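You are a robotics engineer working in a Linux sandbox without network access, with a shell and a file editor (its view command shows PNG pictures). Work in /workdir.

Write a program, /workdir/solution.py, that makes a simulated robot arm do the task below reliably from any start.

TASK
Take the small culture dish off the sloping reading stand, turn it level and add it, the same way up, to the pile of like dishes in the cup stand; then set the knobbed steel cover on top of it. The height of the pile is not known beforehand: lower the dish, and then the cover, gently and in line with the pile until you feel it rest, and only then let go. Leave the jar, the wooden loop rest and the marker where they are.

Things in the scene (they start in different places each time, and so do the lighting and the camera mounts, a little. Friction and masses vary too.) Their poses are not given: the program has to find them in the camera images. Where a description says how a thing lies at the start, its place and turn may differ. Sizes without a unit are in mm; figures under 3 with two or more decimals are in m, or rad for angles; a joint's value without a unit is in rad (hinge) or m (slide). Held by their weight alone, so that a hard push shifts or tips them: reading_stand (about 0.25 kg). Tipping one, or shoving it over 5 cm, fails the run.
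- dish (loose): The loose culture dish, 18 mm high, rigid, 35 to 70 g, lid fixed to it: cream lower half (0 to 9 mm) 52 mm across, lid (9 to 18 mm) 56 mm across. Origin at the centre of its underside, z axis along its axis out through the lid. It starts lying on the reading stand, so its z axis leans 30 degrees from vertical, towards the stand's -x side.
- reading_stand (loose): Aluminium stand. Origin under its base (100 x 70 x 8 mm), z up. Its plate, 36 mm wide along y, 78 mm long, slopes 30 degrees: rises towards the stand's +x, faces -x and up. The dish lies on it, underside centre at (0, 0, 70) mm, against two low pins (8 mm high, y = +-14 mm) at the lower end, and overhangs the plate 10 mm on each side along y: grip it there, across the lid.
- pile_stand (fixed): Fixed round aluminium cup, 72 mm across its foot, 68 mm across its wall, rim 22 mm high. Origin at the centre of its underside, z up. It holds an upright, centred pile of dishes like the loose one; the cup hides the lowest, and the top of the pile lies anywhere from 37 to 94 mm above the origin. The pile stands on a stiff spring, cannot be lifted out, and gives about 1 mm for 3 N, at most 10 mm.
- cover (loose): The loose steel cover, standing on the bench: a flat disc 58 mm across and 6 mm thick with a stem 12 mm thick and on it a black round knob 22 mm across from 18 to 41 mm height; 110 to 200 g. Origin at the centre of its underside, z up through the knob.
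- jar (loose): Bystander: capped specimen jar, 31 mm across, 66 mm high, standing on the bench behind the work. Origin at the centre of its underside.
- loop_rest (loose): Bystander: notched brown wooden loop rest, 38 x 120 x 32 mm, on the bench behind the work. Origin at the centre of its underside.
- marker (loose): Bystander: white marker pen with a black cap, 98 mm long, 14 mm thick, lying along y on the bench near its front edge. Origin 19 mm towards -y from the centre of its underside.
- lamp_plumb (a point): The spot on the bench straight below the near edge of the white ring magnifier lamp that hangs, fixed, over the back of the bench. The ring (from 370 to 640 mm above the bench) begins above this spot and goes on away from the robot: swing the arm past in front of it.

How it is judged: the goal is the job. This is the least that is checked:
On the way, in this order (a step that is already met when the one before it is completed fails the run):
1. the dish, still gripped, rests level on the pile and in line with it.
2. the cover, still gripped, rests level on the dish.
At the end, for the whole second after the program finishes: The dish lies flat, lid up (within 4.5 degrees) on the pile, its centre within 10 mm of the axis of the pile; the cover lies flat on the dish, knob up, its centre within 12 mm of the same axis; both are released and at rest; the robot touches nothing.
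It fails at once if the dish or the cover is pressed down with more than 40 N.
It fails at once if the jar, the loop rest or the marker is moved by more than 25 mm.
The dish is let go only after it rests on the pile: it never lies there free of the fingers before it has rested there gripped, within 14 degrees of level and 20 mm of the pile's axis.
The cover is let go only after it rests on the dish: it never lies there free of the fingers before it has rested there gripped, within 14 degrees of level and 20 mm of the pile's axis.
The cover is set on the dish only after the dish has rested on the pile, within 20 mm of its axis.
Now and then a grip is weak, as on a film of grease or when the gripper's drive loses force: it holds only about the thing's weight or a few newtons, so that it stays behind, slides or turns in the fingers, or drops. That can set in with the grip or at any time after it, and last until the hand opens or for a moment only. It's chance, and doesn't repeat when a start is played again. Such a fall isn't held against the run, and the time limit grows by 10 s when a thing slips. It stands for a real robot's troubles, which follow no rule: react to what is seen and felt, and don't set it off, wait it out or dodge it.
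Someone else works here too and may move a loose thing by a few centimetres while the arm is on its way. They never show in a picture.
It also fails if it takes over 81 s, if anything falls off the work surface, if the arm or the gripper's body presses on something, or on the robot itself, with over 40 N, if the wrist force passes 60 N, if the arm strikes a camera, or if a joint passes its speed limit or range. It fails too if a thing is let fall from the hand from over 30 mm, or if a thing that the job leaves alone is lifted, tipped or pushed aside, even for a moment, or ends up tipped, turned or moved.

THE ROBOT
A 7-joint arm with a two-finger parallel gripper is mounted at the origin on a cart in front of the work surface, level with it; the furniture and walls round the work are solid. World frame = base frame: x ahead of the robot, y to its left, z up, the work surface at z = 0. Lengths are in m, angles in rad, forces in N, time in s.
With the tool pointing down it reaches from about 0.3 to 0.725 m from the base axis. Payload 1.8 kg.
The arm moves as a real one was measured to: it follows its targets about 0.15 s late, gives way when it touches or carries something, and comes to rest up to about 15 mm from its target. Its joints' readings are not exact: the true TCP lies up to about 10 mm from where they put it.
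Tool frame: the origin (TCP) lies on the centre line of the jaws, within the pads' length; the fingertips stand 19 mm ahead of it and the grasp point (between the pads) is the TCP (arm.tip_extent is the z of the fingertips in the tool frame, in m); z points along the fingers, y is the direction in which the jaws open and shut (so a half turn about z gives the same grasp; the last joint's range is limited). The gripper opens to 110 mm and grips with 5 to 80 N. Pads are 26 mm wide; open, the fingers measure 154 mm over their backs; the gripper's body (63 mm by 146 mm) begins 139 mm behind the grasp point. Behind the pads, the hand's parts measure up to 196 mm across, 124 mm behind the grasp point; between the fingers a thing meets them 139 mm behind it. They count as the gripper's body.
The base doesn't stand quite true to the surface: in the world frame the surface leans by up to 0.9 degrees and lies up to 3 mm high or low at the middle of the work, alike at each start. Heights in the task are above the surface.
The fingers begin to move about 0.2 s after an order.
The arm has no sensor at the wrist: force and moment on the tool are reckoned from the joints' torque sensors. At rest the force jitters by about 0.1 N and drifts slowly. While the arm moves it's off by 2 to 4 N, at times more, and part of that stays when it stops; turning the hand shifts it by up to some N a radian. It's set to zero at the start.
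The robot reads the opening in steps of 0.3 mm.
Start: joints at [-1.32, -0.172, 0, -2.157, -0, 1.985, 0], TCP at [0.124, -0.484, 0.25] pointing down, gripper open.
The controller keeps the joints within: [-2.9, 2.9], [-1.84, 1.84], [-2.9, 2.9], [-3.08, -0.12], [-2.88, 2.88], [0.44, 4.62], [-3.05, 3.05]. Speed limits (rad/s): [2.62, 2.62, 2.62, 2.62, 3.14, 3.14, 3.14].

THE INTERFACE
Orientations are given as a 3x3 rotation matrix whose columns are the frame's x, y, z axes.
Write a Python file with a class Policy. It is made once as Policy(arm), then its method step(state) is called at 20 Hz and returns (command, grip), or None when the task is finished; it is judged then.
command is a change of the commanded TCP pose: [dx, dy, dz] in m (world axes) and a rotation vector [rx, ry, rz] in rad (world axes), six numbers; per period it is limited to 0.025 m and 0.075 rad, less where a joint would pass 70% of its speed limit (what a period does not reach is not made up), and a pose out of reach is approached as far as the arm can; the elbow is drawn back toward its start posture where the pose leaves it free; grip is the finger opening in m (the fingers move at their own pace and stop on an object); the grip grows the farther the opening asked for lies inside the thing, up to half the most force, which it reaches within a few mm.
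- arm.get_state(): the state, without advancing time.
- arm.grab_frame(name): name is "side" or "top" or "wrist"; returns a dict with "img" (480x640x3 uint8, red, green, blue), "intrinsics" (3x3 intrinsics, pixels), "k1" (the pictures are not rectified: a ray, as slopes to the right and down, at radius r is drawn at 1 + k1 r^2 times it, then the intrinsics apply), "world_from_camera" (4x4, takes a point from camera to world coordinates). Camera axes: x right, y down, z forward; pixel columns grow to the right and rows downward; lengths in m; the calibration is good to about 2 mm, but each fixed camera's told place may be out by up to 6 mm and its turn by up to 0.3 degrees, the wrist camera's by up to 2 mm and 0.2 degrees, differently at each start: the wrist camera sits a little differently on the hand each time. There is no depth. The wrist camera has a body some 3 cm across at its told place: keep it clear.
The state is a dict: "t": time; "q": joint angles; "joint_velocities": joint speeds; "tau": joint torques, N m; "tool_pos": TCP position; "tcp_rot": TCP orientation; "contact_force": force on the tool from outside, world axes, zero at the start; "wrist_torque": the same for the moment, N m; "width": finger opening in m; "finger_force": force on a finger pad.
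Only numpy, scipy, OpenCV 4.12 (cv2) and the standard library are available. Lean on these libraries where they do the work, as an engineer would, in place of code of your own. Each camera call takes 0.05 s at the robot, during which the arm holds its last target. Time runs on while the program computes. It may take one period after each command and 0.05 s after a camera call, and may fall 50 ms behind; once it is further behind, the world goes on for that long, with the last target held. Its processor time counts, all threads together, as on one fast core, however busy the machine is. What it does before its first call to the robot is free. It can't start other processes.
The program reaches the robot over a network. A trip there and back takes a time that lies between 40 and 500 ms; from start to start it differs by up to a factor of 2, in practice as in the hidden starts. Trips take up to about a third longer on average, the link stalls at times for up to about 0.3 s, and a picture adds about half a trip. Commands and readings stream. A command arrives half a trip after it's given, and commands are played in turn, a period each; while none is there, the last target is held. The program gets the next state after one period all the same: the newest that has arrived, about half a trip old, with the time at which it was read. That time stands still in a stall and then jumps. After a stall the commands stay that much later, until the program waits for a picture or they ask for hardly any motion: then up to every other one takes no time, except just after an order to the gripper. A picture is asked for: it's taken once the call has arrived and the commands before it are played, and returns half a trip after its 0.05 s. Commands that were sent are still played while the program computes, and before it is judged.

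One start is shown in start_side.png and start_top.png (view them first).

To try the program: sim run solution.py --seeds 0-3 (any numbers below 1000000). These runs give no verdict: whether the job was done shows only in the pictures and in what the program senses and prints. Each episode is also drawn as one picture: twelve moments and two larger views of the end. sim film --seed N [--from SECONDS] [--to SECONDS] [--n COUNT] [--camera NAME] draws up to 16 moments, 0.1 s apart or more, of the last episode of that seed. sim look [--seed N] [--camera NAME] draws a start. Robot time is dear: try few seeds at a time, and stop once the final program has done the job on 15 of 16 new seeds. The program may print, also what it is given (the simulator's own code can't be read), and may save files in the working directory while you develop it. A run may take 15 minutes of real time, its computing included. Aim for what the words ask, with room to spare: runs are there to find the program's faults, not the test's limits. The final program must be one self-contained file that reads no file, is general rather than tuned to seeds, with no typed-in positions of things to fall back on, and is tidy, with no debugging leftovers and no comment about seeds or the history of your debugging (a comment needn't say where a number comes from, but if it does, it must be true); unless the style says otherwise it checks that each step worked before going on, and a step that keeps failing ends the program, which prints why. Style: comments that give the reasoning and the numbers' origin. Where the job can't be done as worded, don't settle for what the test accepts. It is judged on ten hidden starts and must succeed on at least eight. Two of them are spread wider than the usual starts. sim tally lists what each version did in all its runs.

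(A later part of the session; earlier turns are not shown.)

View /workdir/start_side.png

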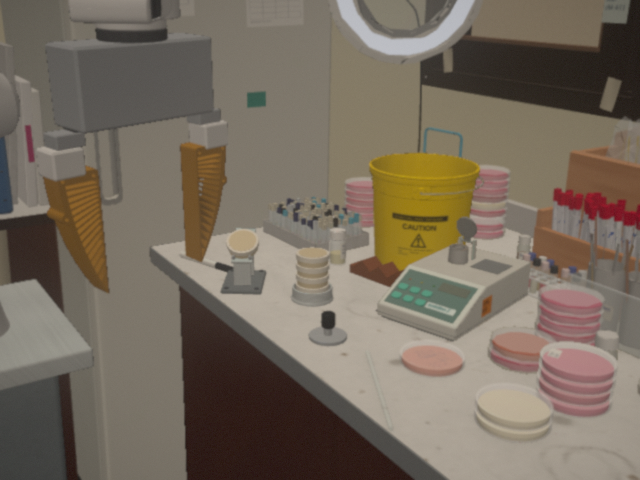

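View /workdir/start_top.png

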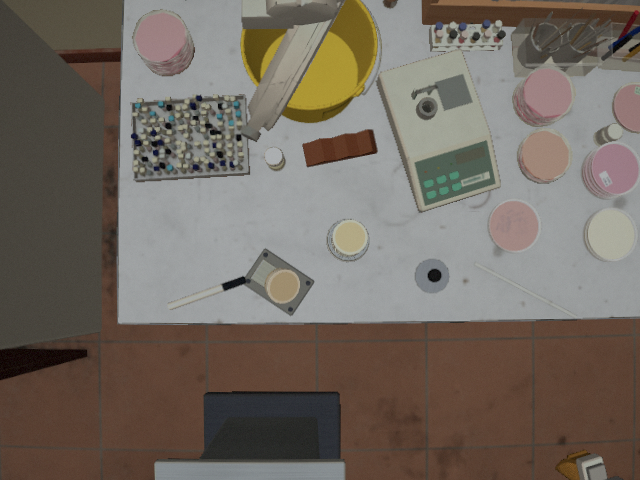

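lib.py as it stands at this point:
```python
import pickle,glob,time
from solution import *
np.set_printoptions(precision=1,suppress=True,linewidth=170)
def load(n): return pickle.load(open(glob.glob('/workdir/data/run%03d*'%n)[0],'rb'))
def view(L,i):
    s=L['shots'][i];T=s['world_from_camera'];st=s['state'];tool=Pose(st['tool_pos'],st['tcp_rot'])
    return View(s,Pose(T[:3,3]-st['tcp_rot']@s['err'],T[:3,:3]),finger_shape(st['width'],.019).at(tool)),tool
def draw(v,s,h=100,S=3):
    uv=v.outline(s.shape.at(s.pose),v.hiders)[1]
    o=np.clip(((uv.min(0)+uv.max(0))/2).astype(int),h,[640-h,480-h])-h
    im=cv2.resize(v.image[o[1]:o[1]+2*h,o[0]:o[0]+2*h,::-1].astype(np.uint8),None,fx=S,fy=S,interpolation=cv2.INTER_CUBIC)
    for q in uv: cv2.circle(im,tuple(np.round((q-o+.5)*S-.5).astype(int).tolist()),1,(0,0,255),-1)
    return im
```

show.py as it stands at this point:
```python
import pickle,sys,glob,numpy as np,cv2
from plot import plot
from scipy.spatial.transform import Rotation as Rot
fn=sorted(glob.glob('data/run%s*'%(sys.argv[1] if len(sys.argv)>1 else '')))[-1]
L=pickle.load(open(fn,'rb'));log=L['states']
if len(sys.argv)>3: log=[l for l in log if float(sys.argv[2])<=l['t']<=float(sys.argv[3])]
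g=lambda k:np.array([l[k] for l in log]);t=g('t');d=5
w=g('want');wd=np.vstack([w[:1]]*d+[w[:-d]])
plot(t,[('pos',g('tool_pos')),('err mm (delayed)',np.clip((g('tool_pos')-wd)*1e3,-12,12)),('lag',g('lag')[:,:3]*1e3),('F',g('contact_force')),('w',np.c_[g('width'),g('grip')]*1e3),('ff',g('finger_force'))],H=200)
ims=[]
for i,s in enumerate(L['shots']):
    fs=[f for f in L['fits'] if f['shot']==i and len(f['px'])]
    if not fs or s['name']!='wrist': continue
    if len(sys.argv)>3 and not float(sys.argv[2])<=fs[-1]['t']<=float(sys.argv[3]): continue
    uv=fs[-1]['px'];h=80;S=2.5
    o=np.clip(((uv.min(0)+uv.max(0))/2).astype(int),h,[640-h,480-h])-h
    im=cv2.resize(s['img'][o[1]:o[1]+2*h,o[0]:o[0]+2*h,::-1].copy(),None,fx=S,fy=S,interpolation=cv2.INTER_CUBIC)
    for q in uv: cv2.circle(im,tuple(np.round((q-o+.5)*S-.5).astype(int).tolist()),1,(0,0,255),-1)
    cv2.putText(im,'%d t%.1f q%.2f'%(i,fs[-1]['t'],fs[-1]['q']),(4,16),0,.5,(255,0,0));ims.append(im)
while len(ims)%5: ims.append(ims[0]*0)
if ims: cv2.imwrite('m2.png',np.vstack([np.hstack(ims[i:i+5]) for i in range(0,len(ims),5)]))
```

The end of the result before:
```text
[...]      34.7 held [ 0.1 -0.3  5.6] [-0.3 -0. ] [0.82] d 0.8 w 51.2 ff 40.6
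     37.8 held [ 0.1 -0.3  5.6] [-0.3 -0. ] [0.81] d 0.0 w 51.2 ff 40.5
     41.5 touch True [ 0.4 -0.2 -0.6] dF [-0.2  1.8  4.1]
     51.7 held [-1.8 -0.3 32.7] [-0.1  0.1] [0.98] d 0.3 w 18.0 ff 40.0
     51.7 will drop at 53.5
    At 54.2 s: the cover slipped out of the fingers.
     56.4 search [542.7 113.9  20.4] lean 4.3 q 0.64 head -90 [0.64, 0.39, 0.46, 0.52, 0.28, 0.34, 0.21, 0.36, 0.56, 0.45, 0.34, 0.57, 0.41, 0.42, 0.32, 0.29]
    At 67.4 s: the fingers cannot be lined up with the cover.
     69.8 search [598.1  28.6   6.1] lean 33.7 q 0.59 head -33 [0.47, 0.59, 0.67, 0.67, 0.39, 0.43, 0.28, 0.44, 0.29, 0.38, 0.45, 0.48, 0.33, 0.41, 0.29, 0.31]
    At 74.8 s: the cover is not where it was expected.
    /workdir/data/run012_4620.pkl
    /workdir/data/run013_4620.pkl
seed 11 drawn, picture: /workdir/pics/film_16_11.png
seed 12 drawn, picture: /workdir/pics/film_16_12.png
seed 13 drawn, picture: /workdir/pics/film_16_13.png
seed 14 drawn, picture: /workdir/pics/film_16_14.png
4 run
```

```bash
cd /workdir; sim film --seed 11 --from 13.5 --to 27 --n 16 --camera side; cat > srch.py <<'E'
import sys
from lib import *
ims=[]
for n in map(int,sys.argv[1:]):
    L=load(n)
    for i,s in enumerate(L['shots']):
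        fs=[f for f in L['fits'] if f['shot']==i]
        if len(fs)>8:
            im=s['img'][...,::-1].copy();cv2.putText(im,'run%d shot%d t%.1f'%(n,i,fs[0]['t']),(4,470),0,.7,(255,255,0),2);ims.append(im)
while len(ims)%3: ims.append(ims[0]*0)
cv2.imwrite('m2.png',np.vstack([np.hstack(ims[i:i+3]) for i in range(0,len(ims),3)]))
E
python3 show.py 010; python3 srch.py 10 13 14
```

View /workdir/m2.png

View /workdir/m.png

```text
picture: /workdir/pics/part_0_11.png
```

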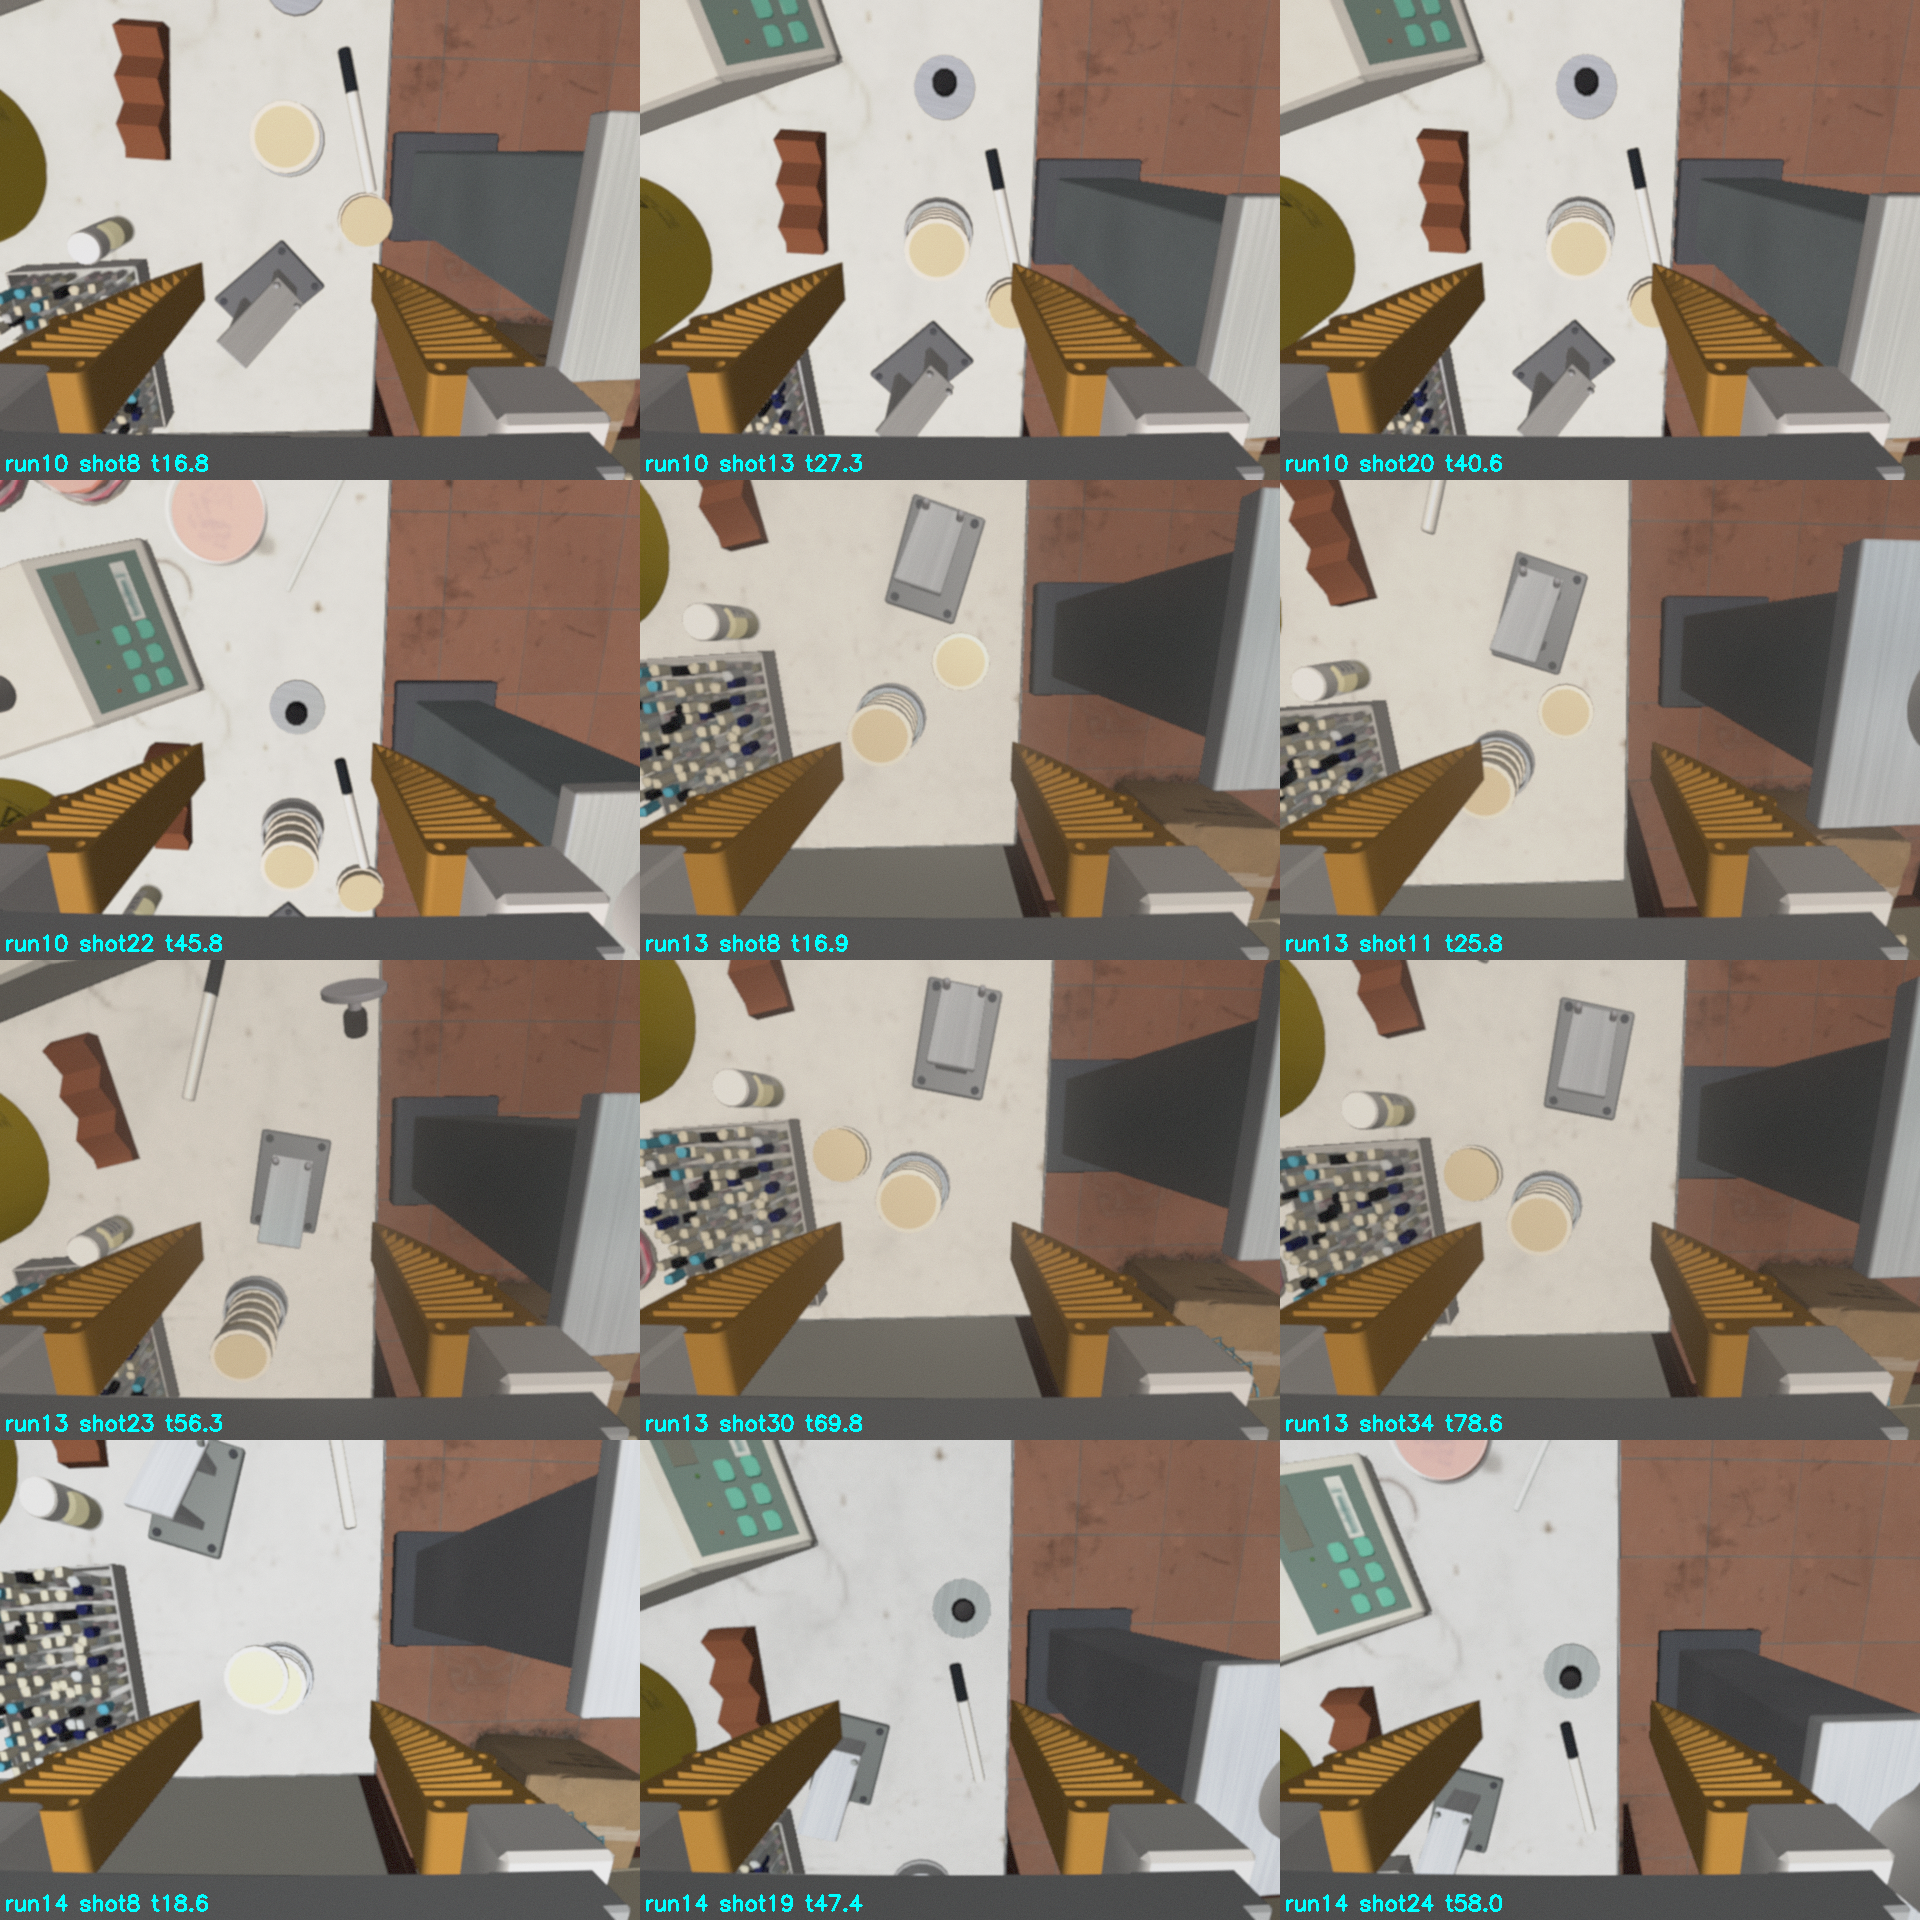

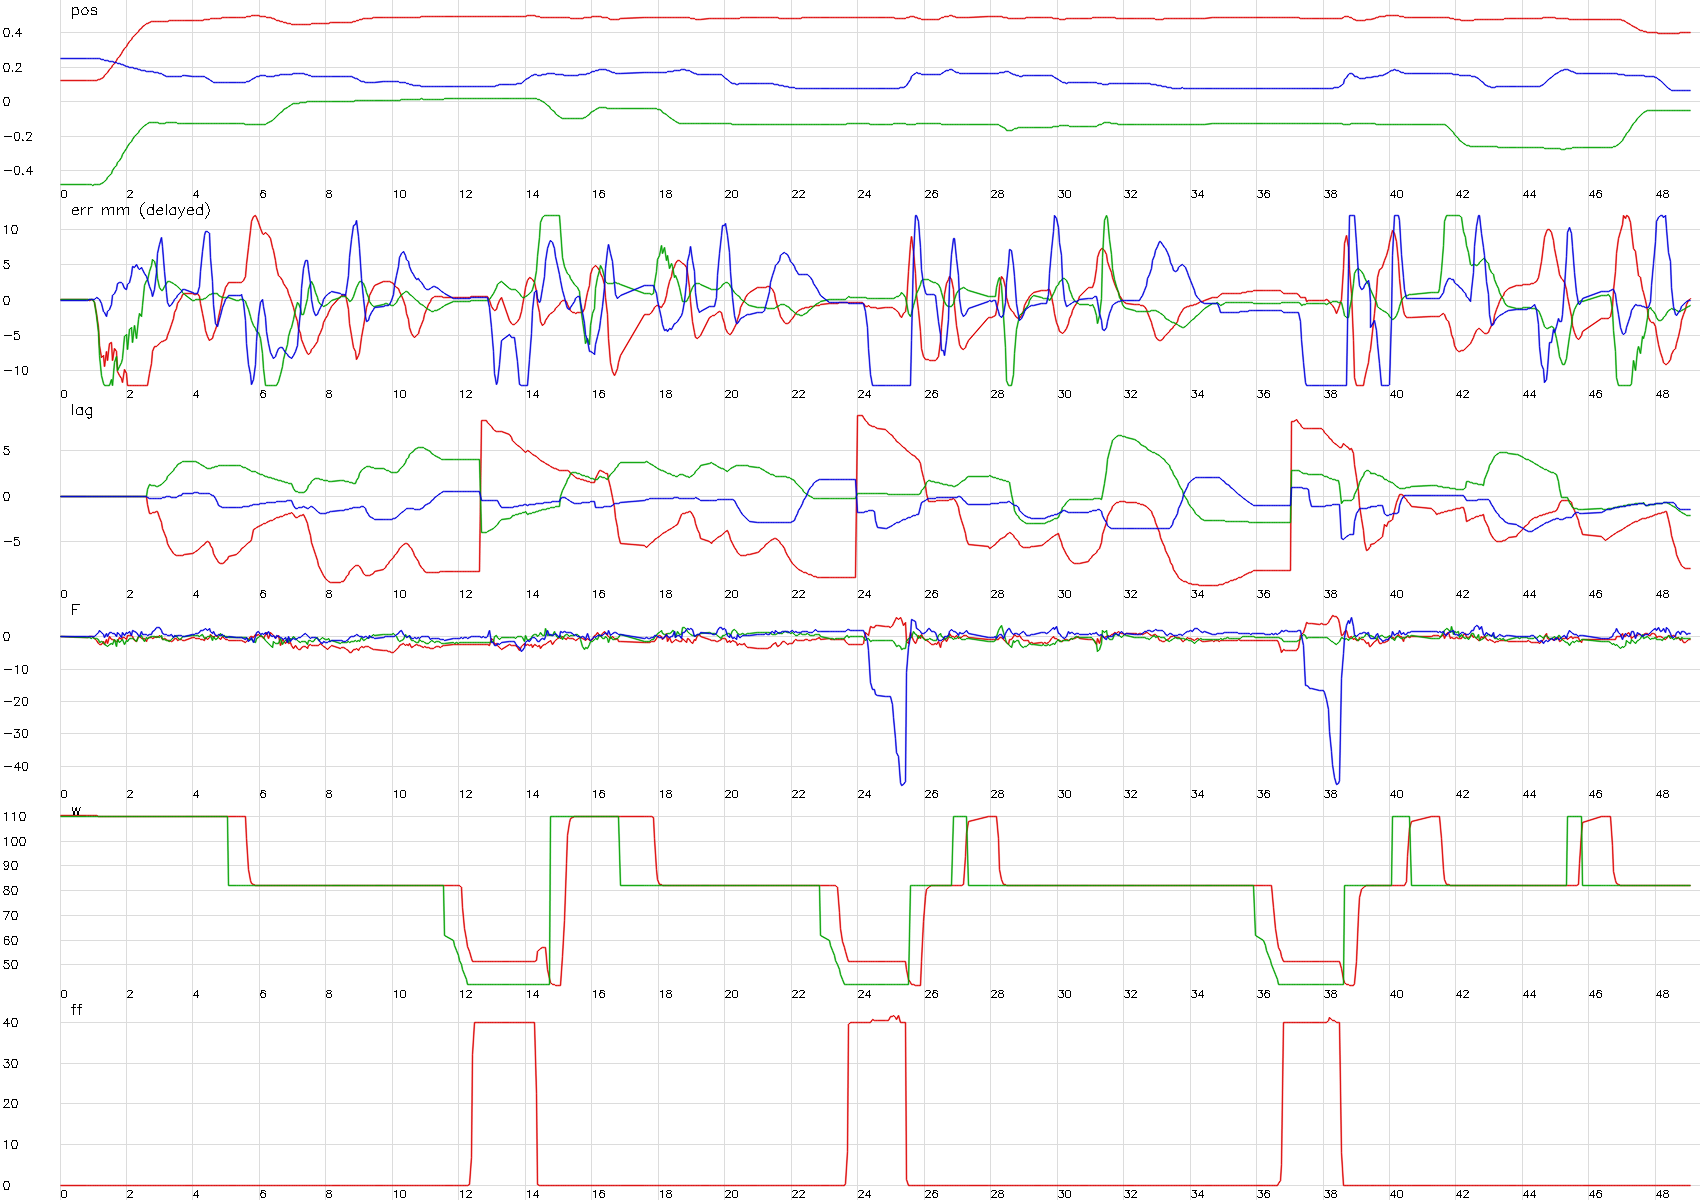

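```bash
cd /workdir; python3 show.py 013 16 36; python3 - <<'E'
from lib import *
L=load(13)
for f in L['fits']:
    if 19<f['t']<35 and f['shot'] not in (8,11): print(f['shot'],round(f['t'],1),f['pos']*1e3,np.degrees(f['rot'][:2,2]),round(f['q'],2))
for l in L['states']:
    if 21.5<l['t']<23.4: print(round(l['t'],2),l['tool_pos']*1e3,l['want']*1e3,l['contact_force'])
E
```

View /workdir/m2.png

```text
9 19.7 [453.    6.1  11.9] [ 0.1 -0.8] 0.8
10 20.8 [452.5   6.9  12.1] [-0.1 -2.1] 0.83
12 27.8 [453.1   6.4  11.3] [-0.9 -1. ] 0.83
13 28.9 [452.6   7.1  12.1] [-1.1 -2.1] 0.84
14 31.4 [451.8   6.9  13.8] [-1.6 -2. ] 0.79
15 33.0 [451.7   7.   13.7] [-1.8 -2. ] 0.78
16 34.6 [456.9   9.4  33.4] [-0.6 -2.1] 0.82
21.54 [453.5   4.   47.1] [452.7   6.3  30.4] [-0.4  0.3  1.3]
21.59 [453.3   4.3  45.1] [452.7   6.3  28.2] [0.4 1.6 0.7]
21.64 [453.1   4.7  42.8] [452.6   6.4  26.1] [0.7 1.7 0. ]
21.69 [452.9   5.   40.2] [452.6   6.5  24.2] [0.5 0.9 1.2]
21.74 [452.7   5.3  37.6] [452.6   6.6  22.4] [0.8 0.5 0.9]
21.79 [452.6   5.6  35. ] [452.5   6.6  20.8] [0.6 0.4 1.7]
21.84 [452.6   5.9  32.6] [452.5   6.7  19.5] [ 0.2 -0.3  1. ]
21.89 [452.6   6.2  30.3] [452.5   6.7  18.5] [0.8 0.4 1.4]
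21.94 [452.7   6.4  28.2] [452.5   6.7  17.9] [ 0.3  1.2 -0.1]
21.99 [452.8   6.7  26.3] [452.5   6.7  17.6] [-0.1  0.9  0.2]
22.04 [452.9   6.9  24.6] [452.5   6.7  17.6] [-0.8  0.4  0.3]
22.09 [453.    7.   23.1] [452.5   6.7  17.6] [-1.   0.4 -0.8]
22.14 [453.1   7.1  21.9] [452.5   6.7  17.6] [-0.8 -0.3 -0.2]
22.19 [453.2   7.2  21. ] [452.5   6.7  17.6] [-0.9 -0.1 -0. ]
22.24 [453.3   7.2  20.5] [452.5   6.7  17.6] [-1.3  0.1  1.4]
22.29 [453.4   7.2  20.5] [452.5   6.7  17.6] [-1.3  0.1  2.4]
22.34 [453.5   7.2  20.5] [452.5   6.7  17.6] [-1.6 -0.1  2.1]
22.39 [453.5   7.2  20.5] [452.5   6.7  17.6] [-1.5  0.1  2. ]
22.44 [453.5   7.2  20.5] [452.5   6.7  17.6] [-1.5  0.1  2. ]
22.49 [453.5   7.2  20.5] [452.5   6.7  17.6] [-1.4  0.1  2.1]
22.54 [453.5   7.2  20.5] [452.5   6.7  17.6] [-1.4  0.1  2.1]
22.59 [453.4   7.2  20.4] [452.5   6.7  17.6] [-1.4  0.2  2.2]
22.64 [453.4   7.2  20.4] [452.5   6.7  17.6] [-1.3  0.   2.6]
22.69 [453.4   7.2  20.3] [452.5   6.7  17.6] [-1.2 -0.1  3.1]
22.74 [453.4   7.2  20.2] [452.5   6.7  17.6] [-1.3  0.4  3.5]
22.79 [453.4   7.2  20.2] [452.5   6.7  17.6] [-1.4  0.4  4.1]
22.84 [453.4   7.2  20.1] [452.5   6.7  17.6] [-1.5  0.4  4.5]
22.89 [453.4   7.2  20.1] [452.5   6.7  17.6] [-1.6  0.5  4.7]
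22.94 [453.4   7.2  20. ] [452.5   6.7  17.6] [-1.8  0.2  5.1]
22.99 [453.4   7.2  20. ] [452.5   6.7  17.6] [-1.8  0.5  5.3]
23.04 [453.4   7.2  19.9] [452.5   6.7  17.6] [-1.8  0.3  5.7]
23.09 [453.4   7.2  19.9] [452.5   6.7  17.6] [-2.   0.3  6. ]
23.14 [453.4   7.2  19.8] [452.5   6.7  17.6] [-2.   0.3  6.4]
23.19 [453.4   7.2  19.8] [452.5   6.7  17.6] [-2.   0.3  6.9]
23.24 [453.4   7.2  19.8] [452.5   6.7  17.6] [-2.   0.3  6.8]
23.29 [453.4   7.2  19.7] [453.4   7.2  20.8] [-2.3  0.3  7.4]
23.34 [453.4   7.2  19.7] [453.4   7.1  23.7] [-2.3  0.3  7.6]
23.39 [453.4   7.2  19.6] [453.4   6.9  27.7] [-2.3  0.3  8. ]
```

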